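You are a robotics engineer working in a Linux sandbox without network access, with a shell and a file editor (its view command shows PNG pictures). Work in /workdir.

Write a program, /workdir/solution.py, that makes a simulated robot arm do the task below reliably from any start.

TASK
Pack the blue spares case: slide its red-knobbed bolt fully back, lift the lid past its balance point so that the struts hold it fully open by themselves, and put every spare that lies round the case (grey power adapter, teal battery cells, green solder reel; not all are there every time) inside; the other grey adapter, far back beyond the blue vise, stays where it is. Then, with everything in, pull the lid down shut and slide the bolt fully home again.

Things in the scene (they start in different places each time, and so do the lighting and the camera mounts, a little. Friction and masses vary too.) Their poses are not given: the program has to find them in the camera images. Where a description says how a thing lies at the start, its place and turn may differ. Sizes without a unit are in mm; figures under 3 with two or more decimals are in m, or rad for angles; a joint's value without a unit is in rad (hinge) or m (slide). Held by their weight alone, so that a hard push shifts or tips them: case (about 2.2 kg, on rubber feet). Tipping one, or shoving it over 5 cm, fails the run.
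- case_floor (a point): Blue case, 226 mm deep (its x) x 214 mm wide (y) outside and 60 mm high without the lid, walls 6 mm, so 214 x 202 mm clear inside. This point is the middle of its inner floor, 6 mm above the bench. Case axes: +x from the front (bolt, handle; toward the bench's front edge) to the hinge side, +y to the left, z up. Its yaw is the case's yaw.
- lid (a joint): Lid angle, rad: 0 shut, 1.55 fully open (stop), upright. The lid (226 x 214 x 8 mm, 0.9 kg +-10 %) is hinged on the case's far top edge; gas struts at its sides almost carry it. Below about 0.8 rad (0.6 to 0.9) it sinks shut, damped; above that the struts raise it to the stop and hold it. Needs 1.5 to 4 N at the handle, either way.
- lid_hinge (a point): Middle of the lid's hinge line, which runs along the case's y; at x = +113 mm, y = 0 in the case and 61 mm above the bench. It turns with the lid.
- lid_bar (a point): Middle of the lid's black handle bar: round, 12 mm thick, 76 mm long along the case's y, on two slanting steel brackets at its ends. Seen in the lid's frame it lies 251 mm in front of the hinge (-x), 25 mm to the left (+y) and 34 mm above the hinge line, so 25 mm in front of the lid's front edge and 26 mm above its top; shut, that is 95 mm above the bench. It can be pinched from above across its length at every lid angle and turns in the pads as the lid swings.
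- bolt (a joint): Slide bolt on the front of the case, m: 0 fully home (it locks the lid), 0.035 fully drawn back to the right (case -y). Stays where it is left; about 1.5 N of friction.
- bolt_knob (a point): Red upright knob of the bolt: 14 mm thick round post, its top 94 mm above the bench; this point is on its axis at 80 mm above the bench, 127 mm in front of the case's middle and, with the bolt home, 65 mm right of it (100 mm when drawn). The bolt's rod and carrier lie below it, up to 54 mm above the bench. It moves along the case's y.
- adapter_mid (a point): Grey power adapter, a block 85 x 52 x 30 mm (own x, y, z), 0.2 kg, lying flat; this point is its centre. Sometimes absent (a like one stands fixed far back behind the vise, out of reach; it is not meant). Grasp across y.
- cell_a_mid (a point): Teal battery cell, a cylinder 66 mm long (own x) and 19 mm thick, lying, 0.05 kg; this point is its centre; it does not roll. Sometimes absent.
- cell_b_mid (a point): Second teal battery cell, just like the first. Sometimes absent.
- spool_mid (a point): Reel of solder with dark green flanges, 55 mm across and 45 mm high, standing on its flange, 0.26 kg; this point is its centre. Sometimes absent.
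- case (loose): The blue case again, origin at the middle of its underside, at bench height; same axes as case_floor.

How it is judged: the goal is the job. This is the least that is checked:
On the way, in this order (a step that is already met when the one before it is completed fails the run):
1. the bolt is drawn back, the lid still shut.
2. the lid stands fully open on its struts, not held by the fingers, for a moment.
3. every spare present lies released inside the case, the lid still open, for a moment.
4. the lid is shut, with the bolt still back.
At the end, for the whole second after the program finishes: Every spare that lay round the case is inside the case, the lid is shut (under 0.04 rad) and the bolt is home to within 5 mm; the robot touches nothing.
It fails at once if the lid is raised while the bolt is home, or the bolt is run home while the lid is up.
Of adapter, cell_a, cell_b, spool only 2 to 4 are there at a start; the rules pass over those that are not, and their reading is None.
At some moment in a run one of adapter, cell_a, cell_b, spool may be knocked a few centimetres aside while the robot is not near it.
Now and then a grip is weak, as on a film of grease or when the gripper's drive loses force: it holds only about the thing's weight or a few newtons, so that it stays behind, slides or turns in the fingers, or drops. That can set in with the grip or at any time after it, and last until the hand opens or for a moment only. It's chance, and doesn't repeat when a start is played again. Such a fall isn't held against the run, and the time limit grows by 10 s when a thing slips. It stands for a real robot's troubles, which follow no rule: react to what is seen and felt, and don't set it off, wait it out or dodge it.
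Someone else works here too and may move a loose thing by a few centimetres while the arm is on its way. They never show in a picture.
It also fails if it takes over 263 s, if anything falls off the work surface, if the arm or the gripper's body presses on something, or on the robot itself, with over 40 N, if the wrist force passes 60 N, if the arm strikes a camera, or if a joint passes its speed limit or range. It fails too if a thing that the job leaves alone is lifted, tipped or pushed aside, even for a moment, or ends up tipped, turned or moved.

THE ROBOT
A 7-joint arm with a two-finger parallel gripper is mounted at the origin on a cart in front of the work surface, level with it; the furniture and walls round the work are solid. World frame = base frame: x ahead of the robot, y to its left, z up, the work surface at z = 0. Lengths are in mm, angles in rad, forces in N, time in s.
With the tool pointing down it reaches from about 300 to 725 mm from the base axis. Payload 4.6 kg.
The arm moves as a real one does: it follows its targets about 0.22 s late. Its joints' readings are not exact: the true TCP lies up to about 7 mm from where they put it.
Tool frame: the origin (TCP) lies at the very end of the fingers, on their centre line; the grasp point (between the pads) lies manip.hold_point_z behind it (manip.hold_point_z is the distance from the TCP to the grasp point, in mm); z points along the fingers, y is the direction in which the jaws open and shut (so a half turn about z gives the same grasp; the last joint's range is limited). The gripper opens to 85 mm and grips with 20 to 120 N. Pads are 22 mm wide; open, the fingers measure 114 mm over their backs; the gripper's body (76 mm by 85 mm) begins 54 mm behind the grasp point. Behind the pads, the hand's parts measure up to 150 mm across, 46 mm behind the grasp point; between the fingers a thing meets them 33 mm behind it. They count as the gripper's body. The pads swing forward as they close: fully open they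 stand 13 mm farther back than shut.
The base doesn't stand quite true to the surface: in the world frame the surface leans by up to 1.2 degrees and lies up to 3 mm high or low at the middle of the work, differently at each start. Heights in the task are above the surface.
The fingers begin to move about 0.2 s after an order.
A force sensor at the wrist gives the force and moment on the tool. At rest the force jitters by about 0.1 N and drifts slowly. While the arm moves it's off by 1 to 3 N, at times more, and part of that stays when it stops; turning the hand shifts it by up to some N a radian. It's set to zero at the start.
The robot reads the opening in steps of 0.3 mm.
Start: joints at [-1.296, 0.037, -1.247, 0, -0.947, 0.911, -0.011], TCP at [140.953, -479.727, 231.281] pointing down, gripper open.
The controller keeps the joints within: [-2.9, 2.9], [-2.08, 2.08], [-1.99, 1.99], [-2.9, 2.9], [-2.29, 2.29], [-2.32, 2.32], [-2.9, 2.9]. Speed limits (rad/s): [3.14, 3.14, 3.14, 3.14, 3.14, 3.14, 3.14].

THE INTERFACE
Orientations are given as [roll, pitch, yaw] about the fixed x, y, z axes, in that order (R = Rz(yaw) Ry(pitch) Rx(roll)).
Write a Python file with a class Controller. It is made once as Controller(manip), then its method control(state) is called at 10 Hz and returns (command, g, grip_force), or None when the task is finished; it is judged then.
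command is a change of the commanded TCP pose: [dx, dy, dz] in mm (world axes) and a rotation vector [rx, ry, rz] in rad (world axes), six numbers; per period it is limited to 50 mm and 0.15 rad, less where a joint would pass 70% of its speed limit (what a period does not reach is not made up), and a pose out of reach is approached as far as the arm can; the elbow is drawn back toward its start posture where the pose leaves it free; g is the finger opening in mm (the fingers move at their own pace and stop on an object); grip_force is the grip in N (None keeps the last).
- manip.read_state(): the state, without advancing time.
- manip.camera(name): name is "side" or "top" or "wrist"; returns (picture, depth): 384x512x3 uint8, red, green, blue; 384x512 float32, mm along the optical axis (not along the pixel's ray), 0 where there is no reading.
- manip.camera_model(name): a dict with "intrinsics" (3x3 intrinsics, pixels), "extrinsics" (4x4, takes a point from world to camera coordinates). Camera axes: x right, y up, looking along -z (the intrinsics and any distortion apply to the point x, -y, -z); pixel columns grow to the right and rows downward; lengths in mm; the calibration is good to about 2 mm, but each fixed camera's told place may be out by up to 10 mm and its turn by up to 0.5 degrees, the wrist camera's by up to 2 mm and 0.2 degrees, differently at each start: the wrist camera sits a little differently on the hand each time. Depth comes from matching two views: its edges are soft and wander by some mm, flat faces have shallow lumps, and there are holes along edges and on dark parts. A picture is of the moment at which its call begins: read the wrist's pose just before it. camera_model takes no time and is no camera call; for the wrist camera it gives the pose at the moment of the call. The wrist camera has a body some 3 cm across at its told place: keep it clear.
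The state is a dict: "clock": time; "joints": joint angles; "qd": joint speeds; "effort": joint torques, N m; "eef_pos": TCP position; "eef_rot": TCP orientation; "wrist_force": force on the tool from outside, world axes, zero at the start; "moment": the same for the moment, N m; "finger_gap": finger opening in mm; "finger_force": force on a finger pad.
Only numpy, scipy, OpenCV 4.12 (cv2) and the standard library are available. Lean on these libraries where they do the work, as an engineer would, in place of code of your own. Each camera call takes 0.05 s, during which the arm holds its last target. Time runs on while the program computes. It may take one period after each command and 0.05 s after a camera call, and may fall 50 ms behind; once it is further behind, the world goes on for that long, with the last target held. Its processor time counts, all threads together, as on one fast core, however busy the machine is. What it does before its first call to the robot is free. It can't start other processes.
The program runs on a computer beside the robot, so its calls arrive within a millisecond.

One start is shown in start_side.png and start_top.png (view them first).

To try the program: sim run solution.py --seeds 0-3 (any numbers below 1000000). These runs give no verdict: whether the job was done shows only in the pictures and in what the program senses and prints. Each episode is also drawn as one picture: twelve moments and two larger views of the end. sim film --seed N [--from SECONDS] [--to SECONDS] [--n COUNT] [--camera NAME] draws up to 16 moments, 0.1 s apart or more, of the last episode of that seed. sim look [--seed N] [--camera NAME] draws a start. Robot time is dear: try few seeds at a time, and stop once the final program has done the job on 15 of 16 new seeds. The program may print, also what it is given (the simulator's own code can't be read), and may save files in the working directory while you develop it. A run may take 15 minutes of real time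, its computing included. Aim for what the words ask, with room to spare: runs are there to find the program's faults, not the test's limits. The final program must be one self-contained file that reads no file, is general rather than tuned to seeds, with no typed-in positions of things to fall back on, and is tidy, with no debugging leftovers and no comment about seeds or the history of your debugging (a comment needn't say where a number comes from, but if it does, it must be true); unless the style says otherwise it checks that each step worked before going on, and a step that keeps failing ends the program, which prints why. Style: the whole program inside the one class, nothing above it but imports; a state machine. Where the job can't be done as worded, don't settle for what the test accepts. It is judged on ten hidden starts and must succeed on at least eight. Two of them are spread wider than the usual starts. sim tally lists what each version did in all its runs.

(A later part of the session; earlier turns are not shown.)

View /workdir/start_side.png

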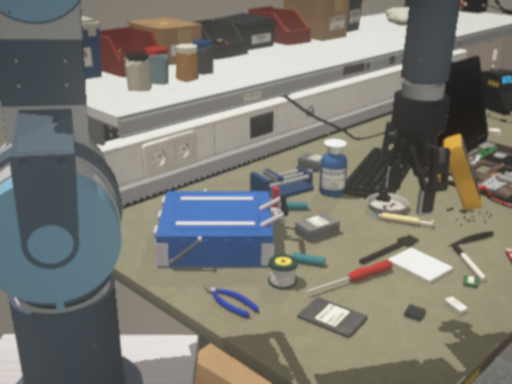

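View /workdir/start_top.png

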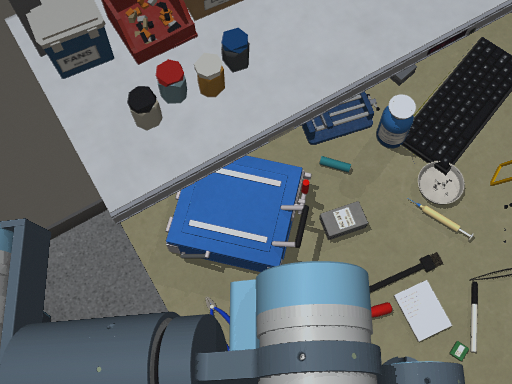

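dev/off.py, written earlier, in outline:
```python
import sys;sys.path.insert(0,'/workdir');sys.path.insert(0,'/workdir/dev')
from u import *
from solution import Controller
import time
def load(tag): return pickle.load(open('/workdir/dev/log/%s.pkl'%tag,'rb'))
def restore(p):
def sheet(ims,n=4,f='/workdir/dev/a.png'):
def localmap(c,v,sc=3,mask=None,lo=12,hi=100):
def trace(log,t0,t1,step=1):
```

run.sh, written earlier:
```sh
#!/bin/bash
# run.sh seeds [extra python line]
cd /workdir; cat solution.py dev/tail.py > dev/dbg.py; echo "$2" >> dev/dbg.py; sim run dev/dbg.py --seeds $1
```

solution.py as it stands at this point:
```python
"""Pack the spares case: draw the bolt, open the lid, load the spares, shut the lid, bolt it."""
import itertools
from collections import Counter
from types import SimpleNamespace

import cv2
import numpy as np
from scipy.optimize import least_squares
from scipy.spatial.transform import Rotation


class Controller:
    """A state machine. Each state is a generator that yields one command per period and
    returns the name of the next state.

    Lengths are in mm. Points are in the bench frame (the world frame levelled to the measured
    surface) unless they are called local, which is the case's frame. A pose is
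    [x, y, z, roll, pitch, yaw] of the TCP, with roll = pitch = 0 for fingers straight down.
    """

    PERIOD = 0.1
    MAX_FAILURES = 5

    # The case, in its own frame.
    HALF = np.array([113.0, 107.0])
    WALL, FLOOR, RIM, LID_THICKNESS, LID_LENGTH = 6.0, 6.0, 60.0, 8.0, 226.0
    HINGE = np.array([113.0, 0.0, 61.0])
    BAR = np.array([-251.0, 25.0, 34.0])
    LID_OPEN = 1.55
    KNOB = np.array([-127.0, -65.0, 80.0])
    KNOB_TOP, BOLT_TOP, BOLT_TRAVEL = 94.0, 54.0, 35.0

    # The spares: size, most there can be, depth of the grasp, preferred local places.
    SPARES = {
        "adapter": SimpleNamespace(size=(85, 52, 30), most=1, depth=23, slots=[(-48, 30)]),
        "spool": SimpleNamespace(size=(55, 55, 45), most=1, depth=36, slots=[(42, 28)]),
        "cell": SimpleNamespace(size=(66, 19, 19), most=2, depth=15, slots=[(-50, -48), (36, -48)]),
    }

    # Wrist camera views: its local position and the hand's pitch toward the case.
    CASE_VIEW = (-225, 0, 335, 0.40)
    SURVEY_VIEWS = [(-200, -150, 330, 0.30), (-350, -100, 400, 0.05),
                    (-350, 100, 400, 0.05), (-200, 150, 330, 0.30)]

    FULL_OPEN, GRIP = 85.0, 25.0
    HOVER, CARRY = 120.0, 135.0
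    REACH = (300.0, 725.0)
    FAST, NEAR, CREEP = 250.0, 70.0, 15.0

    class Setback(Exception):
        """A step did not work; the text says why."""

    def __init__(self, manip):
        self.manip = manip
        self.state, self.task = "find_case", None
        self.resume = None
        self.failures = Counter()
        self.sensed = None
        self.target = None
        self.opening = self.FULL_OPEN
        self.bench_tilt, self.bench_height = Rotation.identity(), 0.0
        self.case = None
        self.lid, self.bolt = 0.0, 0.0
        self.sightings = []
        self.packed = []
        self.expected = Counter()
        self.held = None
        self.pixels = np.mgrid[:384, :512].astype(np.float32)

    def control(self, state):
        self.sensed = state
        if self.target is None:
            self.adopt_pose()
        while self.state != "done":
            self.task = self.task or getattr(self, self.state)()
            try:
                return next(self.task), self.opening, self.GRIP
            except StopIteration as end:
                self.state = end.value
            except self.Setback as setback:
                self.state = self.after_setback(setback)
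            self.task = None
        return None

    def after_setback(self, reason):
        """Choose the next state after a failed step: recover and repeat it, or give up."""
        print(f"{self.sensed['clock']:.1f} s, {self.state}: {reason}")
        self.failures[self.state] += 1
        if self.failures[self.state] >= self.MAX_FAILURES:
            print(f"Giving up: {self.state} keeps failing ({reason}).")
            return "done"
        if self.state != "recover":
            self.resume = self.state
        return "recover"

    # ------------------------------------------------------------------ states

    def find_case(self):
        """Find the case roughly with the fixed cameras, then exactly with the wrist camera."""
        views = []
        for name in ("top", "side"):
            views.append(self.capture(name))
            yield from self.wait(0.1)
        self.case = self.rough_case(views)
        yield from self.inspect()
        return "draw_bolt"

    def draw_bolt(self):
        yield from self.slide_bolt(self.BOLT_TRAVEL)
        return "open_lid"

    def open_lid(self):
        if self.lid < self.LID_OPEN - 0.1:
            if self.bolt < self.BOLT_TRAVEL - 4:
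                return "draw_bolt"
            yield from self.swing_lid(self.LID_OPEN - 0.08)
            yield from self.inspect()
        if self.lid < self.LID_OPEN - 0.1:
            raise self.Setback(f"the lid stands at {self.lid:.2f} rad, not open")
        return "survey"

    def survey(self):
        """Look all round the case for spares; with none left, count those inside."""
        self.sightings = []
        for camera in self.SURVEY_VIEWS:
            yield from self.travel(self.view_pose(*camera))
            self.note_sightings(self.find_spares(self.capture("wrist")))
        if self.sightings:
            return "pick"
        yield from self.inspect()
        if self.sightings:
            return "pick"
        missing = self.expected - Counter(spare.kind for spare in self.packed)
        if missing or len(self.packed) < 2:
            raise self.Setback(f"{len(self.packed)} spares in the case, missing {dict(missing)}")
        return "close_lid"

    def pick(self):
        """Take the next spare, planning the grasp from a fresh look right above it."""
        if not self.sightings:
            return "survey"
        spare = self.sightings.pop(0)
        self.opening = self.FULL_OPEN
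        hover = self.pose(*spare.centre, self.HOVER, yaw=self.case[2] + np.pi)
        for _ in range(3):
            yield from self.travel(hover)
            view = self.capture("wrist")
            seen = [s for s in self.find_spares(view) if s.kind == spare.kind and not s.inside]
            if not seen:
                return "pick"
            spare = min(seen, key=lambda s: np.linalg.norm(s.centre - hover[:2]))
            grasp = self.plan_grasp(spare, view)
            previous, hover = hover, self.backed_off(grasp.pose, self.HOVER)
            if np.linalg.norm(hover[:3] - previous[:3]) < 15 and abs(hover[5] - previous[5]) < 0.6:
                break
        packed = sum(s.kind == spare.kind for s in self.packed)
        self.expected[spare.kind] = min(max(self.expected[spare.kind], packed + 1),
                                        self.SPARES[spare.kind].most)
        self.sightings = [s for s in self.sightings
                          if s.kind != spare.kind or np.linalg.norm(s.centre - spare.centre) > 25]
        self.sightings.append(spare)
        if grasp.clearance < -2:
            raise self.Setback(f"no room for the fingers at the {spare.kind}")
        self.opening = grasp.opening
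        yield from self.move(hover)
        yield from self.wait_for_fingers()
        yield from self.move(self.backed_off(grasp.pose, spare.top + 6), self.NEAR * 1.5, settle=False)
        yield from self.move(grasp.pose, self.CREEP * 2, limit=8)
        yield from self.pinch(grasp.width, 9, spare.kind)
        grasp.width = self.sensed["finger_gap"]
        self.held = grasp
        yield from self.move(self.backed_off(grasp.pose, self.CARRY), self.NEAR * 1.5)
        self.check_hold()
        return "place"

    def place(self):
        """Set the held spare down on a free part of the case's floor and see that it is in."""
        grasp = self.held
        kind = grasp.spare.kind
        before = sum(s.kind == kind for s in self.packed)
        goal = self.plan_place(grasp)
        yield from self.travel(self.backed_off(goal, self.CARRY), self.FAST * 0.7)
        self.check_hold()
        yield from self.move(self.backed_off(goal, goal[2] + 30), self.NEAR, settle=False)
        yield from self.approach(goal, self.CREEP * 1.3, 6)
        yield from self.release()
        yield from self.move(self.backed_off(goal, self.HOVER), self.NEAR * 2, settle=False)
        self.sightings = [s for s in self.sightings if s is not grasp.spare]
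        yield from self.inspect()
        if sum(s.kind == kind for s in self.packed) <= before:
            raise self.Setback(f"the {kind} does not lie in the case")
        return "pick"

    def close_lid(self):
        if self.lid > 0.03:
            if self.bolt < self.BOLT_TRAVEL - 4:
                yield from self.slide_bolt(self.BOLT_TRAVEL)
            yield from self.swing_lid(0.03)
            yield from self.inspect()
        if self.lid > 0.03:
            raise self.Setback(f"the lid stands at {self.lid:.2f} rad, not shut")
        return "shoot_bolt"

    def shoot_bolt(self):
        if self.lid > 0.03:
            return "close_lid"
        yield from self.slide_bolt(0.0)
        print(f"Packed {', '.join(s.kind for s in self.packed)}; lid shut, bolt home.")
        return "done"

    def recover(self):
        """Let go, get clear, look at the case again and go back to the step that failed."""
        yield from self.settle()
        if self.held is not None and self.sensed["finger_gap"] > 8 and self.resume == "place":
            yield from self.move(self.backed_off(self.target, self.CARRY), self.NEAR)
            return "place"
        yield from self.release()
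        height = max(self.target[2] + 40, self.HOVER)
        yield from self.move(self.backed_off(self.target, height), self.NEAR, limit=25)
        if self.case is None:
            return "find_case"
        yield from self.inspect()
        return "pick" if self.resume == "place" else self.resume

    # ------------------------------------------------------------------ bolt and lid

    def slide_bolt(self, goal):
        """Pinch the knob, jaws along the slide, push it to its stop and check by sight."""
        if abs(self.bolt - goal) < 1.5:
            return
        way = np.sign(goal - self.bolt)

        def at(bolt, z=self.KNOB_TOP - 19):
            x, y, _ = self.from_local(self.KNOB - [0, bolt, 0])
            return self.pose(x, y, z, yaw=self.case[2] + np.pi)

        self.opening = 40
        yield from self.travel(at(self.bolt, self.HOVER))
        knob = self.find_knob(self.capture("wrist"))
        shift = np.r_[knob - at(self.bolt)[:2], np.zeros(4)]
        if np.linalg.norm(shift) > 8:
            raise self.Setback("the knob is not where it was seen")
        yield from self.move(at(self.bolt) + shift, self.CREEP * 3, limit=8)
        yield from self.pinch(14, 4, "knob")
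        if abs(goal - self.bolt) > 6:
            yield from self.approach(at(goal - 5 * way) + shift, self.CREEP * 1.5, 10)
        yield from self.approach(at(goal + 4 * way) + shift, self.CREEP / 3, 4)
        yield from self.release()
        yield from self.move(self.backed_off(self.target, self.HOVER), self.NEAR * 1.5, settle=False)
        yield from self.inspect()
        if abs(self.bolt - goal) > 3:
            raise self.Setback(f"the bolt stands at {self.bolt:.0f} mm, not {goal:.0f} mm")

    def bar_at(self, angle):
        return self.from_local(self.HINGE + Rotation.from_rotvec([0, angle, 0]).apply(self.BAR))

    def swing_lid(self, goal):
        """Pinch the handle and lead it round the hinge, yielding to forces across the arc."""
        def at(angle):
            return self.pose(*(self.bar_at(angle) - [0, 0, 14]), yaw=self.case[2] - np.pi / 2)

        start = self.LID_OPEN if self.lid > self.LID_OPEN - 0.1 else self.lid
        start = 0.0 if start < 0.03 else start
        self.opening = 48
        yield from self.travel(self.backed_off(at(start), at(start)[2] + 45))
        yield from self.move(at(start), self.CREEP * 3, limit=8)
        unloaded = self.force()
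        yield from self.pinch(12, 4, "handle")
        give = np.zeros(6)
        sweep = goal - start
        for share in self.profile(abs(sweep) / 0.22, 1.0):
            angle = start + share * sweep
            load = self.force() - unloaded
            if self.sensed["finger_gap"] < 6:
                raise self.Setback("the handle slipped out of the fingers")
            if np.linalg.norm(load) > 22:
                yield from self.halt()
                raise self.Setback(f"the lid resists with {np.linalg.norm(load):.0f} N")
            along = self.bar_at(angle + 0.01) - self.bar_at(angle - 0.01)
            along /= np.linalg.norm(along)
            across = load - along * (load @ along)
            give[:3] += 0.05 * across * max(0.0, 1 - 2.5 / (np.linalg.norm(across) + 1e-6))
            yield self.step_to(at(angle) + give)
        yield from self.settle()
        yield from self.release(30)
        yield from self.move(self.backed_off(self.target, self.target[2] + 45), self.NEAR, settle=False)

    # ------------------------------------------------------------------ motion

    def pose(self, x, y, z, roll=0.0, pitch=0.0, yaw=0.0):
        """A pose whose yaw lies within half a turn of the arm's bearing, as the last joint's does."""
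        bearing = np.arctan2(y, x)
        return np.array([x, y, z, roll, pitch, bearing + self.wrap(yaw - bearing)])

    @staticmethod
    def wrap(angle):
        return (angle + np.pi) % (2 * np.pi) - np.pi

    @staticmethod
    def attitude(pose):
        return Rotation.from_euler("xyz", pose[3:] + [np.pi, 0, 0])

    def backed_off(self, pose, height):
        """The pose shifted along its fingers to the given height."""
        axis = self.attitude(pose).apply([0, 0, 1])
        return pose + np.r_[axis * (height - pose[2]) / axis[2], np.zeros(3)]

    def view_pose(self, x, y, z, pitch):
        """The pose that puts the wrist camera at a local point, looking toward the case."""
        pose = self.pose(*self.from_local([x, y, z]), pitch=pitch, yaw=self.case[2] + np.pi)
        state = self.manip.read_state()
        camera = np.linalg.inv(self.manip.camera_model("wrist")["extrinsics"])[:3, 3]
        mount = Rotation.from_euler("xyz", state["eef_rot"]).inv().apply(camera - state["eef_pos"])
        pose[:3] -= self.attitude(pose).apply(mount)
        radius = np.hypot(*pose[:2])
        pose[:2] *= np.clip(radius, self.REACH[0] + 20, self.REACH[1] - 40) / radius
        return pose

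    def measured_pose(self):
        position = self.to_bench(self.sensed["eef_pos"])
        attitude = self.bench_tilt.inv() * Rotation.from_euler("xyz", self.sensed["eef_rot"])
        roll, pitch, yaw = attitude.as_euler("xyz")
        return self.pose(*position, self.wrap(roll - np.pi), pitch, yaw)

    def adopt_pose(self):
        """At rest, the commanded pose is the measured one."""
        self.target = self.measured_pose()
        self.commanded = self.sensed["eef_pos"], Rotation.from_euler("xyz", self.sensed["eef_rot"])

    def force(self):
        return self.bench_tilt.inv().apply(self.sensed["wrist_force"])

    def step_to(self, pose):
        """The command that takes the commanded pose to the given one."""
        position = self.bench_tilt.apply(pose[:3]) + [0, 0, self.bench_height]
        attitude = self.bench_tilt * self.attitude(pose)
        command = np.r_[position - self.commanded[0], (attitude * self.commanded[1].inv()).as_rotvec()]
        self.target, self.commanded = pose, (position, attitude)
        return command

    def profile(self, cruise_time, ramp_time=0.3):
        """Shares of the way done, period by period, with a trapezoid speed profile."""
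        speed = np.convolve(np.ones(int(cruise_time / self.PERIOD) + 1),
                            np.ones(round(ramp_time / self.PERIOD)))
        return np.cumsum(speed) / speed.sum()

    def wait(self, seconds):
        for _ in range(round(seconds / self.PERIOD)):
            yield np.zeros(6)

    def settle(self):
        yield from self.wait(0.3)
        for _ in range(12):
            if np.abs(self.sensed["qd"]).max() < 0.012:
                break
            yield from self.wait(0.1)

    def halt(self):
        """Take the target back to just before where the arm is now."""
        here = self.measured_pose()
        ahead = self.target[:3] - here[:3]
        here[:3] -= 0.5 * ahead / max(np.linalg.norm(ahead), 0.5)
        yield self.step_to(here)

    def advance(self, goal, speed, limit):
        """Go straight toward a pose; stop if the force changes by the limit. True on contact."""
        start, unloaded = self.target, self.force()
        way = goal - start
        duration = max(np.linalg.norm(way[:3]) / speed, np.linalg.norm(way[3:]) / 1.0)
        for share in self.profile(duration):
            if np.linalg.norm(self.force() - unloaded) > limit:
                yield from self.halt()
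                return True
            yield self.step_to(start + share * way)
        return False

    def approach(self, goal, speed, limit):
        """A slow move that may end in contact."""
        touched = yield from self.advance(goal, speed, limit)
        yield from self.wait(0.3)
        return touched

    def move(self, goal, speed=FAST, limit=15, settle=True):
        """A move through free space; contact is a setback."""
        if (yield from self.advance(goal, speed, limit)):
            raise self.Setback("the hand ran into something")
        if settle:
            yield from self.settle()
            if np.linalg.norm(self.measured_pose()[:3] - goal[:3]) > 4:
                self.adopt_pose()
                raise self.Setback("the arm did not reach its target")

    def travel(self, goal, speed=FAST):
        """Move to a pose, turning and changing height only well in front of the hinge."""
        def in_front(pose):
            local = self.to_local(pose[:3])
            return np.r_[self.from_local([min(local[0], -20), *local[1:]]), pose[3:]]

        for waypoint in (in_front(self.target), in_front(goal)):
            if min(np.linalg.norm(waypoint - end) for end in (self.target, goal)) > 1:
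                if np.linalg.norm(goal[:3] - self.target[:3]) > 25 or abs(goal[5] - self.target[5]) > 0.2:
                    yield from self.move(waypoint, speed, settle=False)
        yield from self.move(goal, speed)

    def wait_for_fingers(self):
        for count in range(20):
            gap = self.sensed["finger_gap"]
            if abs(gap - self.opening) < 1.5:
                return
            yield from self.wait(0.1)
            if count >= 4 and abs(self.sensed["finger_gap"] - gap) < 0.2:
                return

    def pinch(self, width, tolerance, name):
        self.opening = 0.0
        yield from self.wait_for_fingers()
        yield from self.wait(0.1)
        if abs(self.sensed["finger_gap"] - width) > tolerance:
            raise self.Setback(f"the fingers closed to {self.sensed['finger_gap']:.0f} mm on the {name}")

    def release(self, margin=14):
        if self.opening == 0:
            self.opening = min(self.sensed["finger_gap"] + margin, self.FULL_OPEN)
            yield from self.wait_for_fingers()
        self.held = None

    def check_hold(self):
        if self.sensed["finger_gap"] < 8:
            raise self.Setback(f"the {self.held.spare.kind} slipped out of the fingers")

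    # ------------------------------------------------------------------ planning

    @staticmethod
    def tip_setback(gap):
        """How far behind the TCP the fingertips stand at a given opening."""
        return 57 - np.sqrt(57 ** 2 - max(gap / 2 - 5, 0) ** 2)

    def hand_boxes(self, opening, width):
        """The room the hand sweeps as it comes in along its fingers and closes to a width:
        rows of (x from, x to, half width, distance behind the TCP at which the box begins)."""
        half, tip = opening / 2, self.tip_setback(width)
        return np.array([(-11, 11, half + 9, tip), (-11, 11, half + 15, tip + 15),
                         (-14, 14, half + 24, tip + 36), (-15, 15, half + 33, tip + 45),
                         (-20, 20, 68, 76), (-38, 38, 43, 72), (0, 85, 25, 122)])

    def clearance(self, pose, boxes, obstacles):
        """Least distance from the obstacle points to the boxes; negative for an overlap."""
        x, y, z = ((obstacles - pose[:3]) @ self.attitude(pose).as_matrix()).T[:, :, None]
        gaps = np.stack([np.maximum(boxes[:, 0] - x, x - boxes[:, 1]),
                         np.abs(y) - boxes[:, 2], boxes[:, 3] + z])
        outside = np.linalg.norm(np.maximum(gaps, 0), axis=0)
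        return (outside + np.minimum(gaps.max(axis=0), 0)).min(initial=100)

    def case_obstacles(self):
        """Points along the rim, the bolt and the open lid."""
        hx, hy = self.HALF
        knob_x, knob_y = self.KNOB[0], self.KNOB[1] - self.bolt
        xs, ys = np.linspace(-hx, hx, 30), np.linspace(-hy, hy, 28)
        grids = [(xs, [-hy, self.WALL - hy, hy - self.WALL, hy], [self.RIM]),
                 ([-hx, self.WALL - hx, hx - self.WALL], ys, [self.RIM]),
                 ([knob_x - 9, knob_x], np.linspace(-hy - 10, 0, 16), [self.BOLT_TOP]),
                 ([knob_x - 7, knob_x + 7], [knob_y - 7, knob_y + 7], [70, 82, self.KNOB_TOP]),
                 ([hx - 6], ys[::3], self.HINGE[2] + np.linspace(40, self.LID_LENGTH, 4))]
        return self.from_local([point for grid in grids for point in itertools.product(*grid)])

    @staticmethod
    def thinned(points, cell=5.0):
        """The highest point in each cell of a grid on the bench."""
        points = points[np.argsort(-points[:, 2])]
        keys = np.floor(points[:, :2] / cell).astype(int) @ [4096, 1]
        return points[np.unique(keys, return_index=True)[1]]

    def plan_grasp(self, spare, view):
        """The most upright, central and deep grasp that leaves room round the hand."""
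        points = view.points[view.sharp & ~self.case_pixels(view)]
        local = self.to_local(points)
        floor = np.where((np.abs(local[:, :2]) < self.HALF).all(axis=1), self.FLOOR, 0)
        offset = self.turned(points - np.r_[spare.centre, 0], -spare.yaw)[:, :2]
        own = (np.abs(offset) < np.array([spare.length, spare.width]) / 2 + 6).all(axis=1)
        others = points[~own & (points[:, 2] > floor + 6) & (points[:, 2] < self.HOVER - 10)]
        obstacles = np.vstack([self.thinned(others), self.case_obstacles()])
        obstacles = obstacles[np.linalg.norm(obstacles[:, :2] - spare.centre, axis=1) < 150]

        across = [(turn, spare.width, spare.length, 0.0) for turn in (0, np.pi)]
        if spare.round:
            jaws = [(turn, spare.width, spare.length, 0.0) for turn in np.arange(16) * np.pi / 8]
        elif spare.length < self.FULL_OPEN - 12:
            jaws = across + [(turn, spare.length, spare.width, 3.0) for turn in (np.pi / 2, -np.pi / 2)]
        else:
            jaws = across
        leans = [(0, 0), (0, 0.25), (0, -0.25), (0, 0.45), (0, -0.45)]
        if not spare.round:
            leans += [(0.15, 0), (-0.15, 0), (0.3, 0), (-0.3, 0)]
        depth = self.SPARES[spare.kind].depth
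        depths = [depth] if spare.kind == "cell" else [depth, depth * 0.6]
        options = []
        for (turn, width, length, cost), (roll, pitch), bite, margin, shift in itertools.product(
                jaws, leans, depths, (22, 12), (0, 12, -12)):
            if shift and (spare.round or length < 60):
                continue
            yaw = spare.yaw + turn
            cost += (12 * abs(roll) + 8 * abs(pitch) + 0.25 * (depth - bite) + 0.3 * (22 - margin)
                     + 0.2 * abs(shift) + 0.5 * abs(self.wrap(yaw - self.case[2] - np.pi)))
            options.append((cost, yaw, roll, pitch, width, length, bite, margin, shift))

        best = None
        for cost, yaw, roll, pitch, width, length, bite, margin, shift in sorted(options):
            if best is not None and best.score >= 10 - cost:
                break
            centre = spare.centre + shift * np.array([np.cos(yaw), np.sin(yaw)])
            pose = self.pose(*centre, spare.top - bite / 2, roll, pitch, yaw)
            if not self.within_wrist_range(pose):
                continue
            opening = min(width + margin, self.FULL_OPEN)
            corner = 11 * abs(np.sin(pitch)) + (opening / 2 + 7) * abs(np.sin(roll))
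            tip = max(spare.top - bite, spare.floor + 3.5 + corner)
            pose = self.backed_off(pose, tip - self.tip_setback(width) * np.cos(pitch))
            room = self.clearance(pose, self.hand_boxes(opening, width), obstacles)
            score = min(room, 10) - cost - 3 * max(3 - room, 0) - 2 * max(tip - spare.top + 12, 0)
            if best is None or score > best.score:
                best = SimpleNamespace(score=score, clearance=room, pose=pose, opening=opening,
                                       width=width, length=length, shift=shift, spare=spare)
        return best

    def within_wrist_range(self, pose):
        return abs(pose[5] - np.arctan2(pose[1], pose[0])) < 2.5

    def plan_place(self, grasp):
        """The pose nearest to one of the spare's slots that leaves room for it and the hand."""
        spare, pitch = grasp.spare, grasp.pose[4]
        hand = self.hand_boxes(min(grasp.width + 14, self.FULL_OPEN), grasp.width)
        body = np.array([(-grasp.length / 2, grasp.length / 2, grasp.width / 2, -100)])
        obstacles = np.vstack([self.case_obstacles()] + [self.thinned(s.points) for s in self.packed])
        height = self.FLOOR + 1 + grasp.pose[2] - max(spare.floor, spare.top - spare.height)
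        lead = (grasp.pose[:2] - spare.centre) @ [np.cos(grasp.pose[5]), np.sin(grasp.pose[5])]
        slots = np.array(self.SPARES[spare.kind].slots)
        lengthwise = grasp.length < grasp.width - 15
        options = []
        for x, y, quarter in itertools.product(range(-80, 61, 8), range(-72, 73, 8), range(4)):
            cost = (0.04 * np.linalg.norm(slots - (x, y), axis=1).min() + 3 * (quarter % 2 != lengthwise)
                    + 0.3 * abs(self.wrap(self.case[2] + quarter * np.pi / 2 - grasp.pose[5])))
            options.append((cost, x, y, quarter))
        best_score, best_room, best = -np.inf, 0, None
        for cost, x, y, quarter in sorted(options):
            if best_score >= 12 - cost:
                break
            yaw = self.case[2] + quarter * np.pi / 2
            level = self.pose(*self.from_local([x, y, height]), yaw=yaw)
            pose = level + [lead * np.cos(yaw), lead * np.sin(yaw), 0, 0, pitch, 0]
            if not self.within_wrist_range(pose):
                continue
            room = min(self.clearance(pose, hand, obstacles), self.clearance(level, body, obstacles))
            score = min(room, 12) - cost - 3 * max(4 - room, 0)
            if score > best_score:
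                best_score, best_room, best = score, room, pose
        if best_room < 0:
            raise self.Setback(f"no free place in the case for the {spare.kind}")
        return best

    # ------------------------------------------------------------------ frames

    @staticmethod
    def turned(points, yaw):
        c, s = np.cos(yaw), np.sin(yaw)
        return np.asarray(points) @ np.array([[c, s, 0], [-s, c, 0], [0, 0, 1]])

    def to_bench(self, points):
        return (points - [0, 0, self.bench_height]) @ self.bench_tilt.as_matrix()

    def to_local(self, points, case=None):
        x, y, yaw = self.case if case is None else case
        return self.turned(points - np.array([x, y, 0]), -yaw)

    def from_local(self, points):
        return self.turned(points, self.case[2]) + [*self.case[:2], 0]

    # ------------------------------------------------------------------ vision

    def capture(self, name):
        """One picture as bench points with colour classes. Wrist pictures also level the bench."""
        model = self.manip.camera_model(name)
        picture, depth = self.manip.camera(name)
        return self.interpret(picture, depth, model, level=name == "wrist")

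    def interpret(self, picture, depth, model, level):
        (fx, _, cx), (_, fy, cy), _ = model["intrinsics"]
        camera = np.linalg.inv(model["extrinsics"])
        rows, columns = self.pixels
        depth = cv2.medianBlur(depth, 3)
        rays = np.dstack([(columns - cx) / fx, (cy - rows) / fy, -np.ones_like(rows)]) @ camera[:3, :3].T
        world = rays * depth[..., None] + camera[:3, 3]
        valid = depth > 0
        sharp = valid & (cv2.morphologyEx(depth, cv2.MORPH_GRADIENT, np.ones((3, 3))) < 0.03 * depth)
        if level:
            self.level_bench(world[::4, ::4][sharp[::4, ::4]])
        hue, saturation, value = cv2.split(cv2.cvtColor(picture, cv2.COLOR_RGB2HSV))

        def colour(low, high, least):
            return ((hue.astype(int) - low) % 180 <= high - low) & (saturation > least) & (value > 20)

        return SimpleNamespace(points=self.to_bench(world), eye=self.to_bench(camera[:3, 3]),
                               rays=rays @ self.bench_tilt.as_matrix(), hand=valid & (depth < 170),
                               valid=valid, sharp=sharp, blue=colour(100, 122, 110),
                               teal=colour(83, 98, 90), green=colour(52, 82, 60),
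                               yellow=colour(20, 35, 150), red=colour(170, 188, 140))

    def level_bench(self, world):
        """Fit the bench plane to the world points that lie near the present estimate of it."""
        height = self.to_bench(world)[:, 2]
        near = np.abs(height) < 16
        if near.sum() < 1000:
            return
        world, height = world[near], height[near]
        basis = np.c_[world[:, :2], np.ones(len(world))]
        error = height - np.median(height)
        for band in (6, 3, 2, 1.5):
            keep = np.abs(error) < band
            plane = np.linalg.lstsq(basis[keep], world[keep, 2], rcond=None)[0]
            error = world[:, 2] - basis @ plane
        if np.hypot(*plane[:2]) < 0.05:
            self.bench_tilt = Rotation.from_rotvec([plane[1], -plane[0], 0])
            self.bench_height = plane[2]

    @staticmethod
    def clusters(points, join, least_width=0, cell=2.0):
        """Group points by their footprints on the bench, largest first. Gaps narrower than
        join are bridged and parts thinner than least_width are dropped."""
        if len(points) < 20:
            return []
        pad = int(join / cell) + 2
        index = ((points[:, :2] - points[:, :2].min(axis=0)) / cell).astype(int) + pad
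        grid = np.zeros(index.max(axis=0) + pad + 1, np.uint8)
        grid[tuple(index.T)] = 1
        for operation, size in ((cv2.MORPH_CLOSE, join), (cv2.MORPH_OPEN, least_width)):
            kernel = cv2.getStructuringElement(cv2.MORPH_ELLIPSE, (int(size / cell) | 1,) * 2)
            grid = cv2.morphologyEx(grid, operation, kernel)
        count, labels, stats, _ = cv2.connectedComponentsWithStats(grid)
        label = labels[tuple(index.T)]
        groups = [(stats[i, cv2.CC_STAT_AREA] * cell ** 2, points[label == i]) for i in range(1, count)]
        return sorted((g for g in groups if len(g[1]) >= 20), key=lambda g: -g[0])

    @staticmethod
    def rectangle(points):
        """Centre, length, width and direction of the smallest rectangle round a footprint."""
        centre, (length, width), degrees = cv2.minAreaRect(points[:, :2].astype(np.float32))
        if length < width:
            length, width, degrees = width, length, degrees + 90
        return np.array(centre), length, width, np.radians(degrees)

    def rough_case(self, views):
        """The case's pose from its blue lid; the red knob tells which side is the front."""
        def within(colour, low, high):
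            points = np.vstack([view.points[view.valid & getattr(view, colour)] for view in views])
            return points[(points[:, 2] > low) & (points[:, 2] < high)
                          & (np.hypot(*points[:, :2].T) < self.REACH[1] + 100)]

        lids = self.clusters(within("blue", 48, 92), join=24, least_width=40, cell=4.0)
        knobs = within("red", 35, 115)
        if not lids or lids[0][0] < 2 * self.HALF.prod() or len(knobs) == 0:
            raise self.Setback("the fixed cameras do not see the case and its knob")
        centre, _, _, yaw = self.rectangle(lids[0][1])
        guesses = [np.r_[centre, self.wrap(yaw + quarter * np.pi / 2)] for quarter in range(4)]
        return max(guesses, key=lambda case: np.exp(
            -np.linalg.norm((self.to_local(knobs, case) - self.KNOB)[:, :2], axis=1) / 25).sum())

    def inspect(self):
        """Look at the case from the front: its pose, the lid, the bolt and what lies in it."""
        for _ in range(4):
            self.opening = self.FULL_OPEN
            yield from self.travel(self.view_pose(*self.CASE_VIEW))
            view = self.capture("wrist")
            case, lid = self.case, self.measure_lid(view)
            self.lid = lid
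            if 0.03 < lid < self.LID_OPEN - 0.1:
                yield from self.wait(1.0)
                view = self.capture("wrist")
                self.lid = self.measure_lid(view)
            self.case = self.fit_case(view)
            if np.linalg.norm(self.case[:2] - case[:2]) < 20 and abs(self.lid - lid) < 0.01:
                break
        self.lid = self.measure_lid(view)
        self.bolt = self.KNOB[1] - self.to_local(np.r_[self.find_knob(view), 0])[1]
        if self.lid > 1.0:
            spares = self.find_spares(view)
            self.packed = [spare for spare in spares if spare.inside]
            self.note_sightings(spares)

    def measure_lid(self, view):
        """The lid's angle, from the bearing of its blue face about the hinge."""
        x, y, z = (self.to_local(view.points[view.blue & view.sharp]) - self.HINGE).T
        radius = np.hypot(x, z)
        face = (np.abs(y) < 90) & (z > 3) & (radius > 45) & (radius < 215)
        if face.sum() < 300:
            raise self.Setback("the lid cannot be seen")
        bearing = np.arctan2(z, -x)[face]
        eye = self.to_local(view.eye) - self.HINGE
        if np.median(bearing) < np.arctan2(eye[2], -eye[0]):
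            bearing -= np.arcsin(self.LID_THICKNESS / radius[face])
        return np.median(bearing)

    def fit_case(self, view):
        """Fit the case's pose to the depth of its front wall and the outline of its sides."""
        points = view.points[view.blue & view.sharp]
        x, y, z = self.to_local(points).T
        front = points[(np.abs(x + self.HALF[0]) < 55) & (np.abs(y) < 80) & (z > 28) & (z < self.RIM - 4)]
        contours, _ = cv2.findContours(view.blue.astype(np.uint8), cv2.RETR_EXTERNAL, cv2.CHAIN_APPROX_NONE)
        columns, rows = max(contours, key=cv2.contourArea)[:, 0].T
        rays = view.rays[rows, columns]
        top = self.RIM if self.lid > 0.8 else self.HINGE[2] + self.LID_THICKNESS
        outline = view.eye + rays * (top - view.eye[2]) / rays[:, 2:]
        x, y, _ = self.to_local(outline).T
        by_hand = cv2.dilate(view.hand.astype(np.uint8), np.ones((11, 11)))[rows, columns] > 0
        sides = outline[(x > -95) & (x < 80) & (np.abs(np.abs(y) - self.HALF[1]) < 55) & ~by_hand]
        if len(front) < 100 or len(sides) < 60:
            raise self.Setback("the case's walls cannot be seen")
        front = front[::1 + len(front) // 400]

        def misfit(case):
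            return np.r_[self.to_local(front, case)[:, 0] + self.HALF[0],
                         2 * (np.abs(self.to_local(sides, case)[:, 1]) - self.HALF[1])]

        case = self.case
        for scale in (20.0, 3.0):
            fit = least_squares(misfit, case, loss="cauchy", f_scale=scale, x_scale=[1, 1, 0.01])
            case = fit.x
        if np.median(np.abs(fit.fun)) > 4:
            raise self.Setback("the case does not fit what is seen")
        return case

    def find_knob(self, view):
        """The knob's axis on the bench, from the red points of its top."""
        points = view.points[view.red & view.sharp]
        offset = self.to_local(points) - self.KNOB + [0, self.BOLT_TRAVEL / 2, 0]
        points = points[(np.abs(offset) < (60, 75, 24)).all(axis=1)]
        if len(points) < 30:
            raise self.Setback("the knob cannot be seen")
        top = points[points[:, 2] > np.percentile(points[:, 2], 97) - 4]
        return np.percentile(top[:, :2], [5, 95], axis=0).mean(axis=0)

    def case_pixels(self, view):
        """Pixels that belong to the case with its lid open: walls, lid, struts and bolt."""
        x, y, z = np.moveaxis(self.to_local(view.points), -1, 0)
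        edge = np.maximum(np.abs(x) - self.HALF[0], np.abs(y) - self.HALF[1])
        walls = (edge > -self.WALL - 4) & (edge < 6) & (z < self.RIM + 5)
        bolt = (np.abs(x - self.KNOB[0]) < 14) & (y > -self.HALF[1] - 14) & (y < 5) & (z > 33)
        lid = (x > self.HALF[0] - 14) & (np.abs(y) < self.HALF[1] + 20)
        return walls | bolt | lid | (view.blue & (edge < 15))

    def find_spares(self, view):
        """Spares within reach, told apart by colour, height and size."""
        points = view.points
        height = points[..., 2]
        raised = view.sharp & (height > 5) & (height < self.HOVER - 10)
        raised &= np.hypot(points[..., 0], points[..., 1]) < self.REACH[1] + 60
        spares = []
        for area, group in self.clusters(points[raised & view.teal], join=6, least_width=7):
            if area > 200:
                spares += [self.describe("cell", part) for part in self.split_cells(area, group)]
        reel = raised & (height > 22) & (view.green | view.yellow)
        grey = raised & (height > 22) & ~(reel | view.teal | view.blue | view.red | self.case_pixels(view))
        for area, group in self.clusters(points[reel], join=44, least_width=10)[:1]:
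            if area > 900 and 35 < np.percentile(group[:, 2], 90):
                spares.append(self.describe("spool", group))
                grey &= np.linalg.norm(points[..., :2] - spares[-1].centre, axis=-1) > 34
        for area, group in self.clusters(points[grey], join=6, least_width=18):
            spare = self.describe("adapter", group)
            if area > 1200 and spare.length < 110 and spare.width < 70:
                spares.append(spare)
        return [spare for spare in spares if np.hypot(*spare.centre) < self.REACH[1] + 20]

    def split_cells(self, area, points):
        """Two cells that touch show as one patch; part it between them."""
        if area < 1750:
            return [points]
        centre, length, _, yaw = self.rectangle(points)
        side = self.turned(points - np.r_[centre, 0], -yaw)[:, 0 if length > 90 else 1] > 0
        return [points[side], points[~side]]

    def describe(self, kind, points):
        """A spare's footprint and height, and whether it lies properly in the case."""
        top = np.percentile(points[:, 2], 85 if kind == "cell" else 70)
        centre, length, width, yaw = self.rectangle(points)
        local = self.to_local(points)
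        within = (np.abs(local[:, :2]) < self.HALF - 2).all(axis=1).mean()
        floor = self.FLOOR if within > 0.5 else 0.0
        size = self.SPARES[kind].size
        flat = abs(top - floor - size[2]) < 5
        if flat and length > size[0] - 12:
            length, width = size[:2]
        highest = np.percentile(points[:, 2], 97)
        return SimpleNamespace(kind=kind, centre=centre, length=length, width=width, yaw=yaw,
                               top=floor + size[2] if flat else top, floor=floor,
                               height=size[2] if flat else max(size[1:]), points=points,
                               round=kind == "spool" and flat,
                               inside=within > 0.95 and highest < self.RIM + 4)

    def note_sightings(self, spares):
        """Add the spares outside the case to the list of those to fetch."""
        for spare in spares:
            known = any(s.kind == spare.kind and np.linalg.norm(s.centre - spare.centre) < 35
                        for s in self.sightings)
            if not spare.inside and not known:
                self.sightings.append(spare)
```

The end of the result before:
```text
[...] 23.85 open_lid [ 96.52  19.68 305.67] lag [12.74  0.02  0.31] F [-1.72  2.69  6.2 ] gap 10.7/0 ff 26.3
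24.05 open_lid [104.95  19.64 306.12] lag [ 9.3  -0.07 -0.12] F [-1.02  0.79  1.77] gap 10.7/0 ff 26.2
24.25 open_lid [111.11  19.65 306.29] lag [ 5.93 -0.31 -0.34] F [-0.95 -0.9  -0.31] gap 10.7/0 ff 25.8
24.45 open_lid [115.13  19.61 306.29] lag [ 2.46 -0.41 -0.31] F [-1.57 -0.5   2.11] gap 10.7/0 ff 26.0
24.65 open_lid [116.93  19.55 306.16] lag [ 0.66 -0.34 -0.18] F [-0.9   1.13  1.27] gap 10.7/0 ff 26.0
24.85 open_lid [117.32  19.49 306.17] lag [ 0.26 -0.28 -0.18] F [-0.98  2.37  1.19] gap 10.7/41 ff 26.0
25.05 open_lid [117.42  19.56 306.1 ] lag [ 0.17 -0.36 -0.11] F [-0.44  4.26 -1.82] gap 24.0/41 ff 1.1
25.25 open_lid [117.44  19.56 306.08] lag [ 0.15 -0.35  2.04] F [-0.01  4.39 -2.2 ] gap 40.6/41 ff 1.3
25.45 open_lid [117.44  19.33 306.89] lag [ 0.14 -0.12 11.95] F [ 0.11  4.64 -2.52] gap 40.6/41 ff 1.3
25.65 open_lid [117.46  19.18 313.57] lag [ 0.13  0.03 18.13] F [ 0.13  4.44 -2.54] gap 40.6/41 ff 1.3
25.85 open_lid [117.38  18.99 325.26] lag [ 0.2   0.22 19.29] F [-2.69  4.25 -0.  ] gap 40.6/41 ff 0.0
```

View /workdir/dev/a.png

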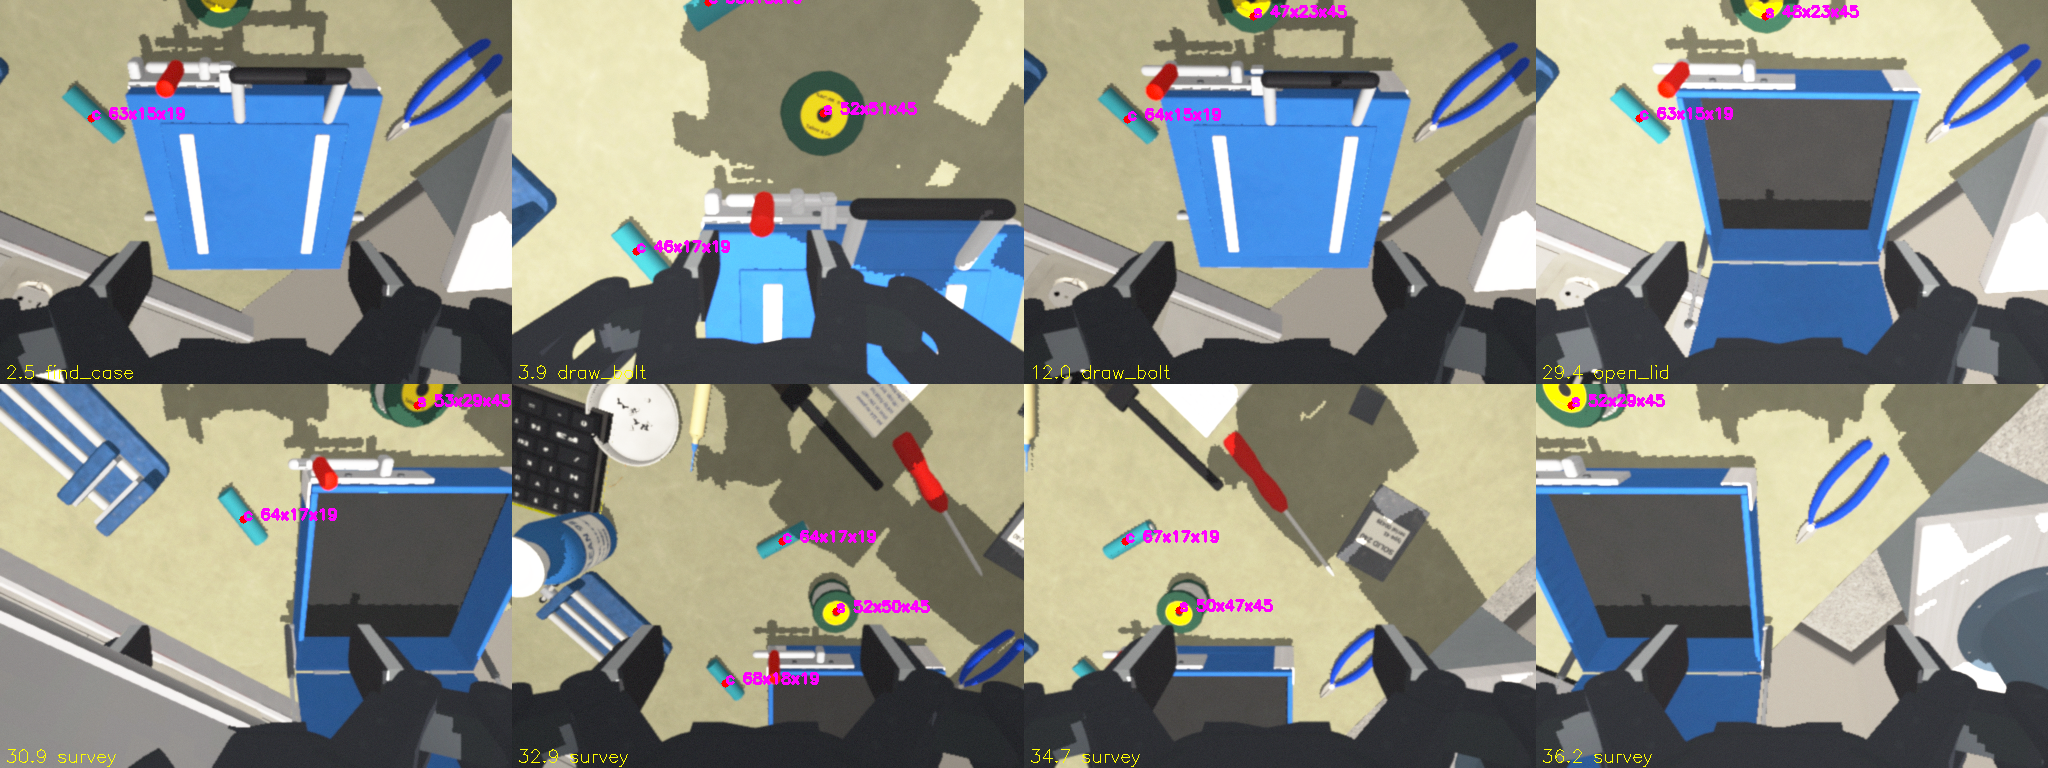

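```bash
cd /workdir; python3 - <<'E'
s=open('solution.py').read()
def rep(a,b):
    global s
    assert s.count(a)==1,(s.count(a),a)
    s=s.replace(a,b)
def between(a,b,new):
    global s
    i=s.index(a);j=s.index(b,i);s=s[:i]+new+s[j:]
between('    def find_knob(self','    def case_pixels(self','''    def find_knob(self, view):
        """The knob's axis on the bench. Seen at the height of its top, the knob's red patch is
        that top with a tail toward the camera."""
        offset = self.to_local(view.points) - self.KNOB + [0, self.BOLT_TRAVEL / 2, 0]
        near = view.red & view.valid & (np.abs(offset) < (60, 75, 24)).all(axis=-1)
        if near.sum() < 30:
            raise self.Setback("the knob cannot be seen")
        _, labels = cv2.connectedComponents(view.red.astype(np.uint8))
        patch = self.at_height(view, view.rays[labels == np.bincount(labels[near]).argmax()], self.KNOB_TOP)
        middle = patch.mean(axis=0)[:2]
        away = (middle - view.eye[:2]) / np.linalg.norm(middle - view.eye[:2])
        return middle + away * (np.percentile((patch[:, :2] - middle) @ away, 99.5) - 7)

    @staticmethod
    def at_height(view, rays, height):
        return view.eye + rays * (height - view.eye[2]) / rays[:, 2:]

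''')
rep('''        rays = view.rays[rows, columns]
''','')
rep("outline = view.eye + rays * (top - view.eye[2]) / rays[:, 2:]","outline = self.at_height(view, view.rays[rows, columns], top)")
rep("85.0, 25.0","85.0, 20.0")
rep("(-200, -150, 330, 0.30)","(-210, -160, 265, 0.35)")
between("        give = np.zeros(6)\n","    # ------------------------------------------------------------------ motion",'''        give, fault = np.zeros(6), None
        for share in self.profile(abs(goal - start) / 0.25, 1.0):
            angle = start + share * (goal - start)
            load = self.force() - unloaded
            if self.sensed["finger_gap"] < 6:
                fault = "the handle slipped out of the fingers"
            elif np.linalg.norm(load) > 22:
                fault = f"the lid resists with {np.linalg.norm(load):.0f} N"
            if fault:
                yield from self.halt()
                break
            along = self.bar_at(angle + 0.01) - self.bar_at(angle - 0.01)
            along /= np.linalg.norm(along)
            across = load - along * (load @ along)
            give[:3] += 0.05 * across * max(0.0, 1 - 2.5 / (np.linalg.norm(across) + 1e-6))
            yield self.step_to(at(angle) + give)
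        yield from self.settle()
        yield from self.release(30)
        clear = at(self.LID_OPEN if angle > 0.4 else angle)[2] + 50
        yield from self.move(self.backed_off(self.target, clear), self.NEAR * 1.5, settle=False)
        if fault:
            raise self.Setback(fault)

''')
between("    def travel(self","    def wait_for_fingers",'''    def travel(self, goal, speed=FAST):
        """Move to a pose. Long moves turn and change height only well in front of the hinge."""
        def in_front(pose):
            x, y, z = self.to_local(pose[:3])
            return np.r_[self.from_local([min(x, -20), y, z]), pose[3:]]

        if np.linalg.norm(goal[:3] - self.target[:3]) > 25 or abs(goal[5] - self.target[5]) > 0.2:
            for end in (self.target, goal):
                if np.linalg.norm(in_front(end) - end) > 1:
                    yield from self.move(in_front(end), speed, settle=False)
        yield from self.move(goal, speed)

''')
rep('''        yield from self.travel(self.backed_off(at(start), at(start)[2] + 45))
''','''        above = self.backed_off(at(start), at(start)[2] + 45)
        if 0.0 < start < self.LID_OPEN:
            yield from self.move(self.backed_off(self.target, max(above[2], self.target[2])), settle=False)
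        yield from self.travel(above)
''')
rep('''        yield from self.move(self.backed_off(grasp.pose, spare.top + 6), self.NEAR * 1.5, settle=False)
        yield from self.move(grasp.pose, self.CREEP * 2, limit=8)
''','''        yield from self.move(self.backed_off(grasp.pose, min(spare.top + 25, self.HOVER)), self.NEAR * 1.5)
        if not self.still_there(spare):
            raise self.Setback(f"the {spare.kind} has been moved")
        yield from self.move(self.backed_off(grasp.pose, spare.top + 3), self.NEAR, settle=False)
        yield from self.move(grasp.pose, self.CREEP * 1.5, limit=8)
''')
rep('''    def note_sightings(self''','''    def still_there(self, spare):
        """Whether a new picture shows the spare within the footprint it had."""
        return any(seen.kind == spare.kind and self.on_footprint(seen.points, spare, 6).mean() > 0.95
                   for seen in self.find_spares(self.capture("wrist"), below=spare.top + 10))

    def on_footprint(self, points, spare, margin):
        offset = self.turned(points - np.r_[spare.centre, 0], -spare.yaw)[:, :2]
        return (np.abs(offset) < np.array([spare.length, spare.width]) / 2 + margin).all(axis=1)

    def note_sightings(self''')
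rep('''        offset = self.turned(points - np.r_[spare.centre, 0], -spare.yaw)[:, :2]
        own = (np.abs(offset) < np.array([spare.length, spare.width]) / 2 + 6).all(axis=1)
''','''        own = self.on_footprint(points, spare, 6)
''')
rep("def find_spares(self, view):","def find_spares(self, view, below=HOVER - 10):")
rep("(height > 5) & (height < self.HOVER - 10)","(height > 5) & (height < below)")
rep('''goal[2] + 30), self.NEAR, settle=False)
        yield from self.approach(goal, self.CREEP * 1.3, 6)''','''goal[2] + 25), self.NEAR, settle=False)
        yield from self.approach(goal, self.CREEP, 6)''')
rep("height = self.FLOOR + 1 + grasp","height = self.FLOOR + 1.5 + grasp")
open('solution.py','w').write(s)
E
python3 - <<'E'
import sys;sys.path.insert(0,'dev')
from off import *
log,pics=load(15289)
for p in pics[2:6]:
    c,v=restore(p);c.lid=c.measure_lid(v)
    if p[3]['t']<3 or p[3]['t']>5: c.case=c.fit_case(v)
    print(c.to_local(np.r_[c.find_knob(v),0]))
E
dev/run.sh 0
```

```text
[-128.56  -64.99    0.  ]
[-127.78  -65.11    0.  ]
[-128.61  -98.48    0.  ]
[-128.68  -98.57    0.  ]
seed 0: ran (53.2 s)
  peaks (forces smoothed over 0.04 s; joint_speed as a share of its limit): {'wrist_N': 13.09, 'joint_speed': 0.21}; upsets: ['cell_a knocked at 51.0 s']
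  printed:
      2.5 find_case case [ 444.67 -149.93    1.46] lid 0.014 bolt -0.0 [] todo []
    12.3 s, draw_bolt: the case's walls cannot be seen
      14.8 recover case [ 444.54 -150.25    1.46] lid 0.014 bolt 33.1 [] todo []
    21.4 s, draw_bolt: the case's walls cannot be seen
      24.0 recover case [ 444.55 -150.01    1.46] lid 0.013 bolt 33.1 [] todo []
    30.7 s, draw_bolt: the case's walls cannot be seen
    33.2 s, recover: the case's walls cannot be seen
      35.8 recover case [ 444.48 -150.32    1.46] lid 0.014 bolt 33.1 [] todo []
    42.7 s, draw_bolt: the case's walls cannot be seen
      45.2 recover case [ 444.47 -150.19    1.46] lid 0.014 bolt 33.2 [] todo []
    51.9 s, draw_bolt: the case's walls cannot be seen
    Giving up: draw_bolt keeps failing (the case's walls cannot be seen).
      tag 15289
seed 0 drawn, picture: /workdir/pics/film_4_0.png
1 run
```

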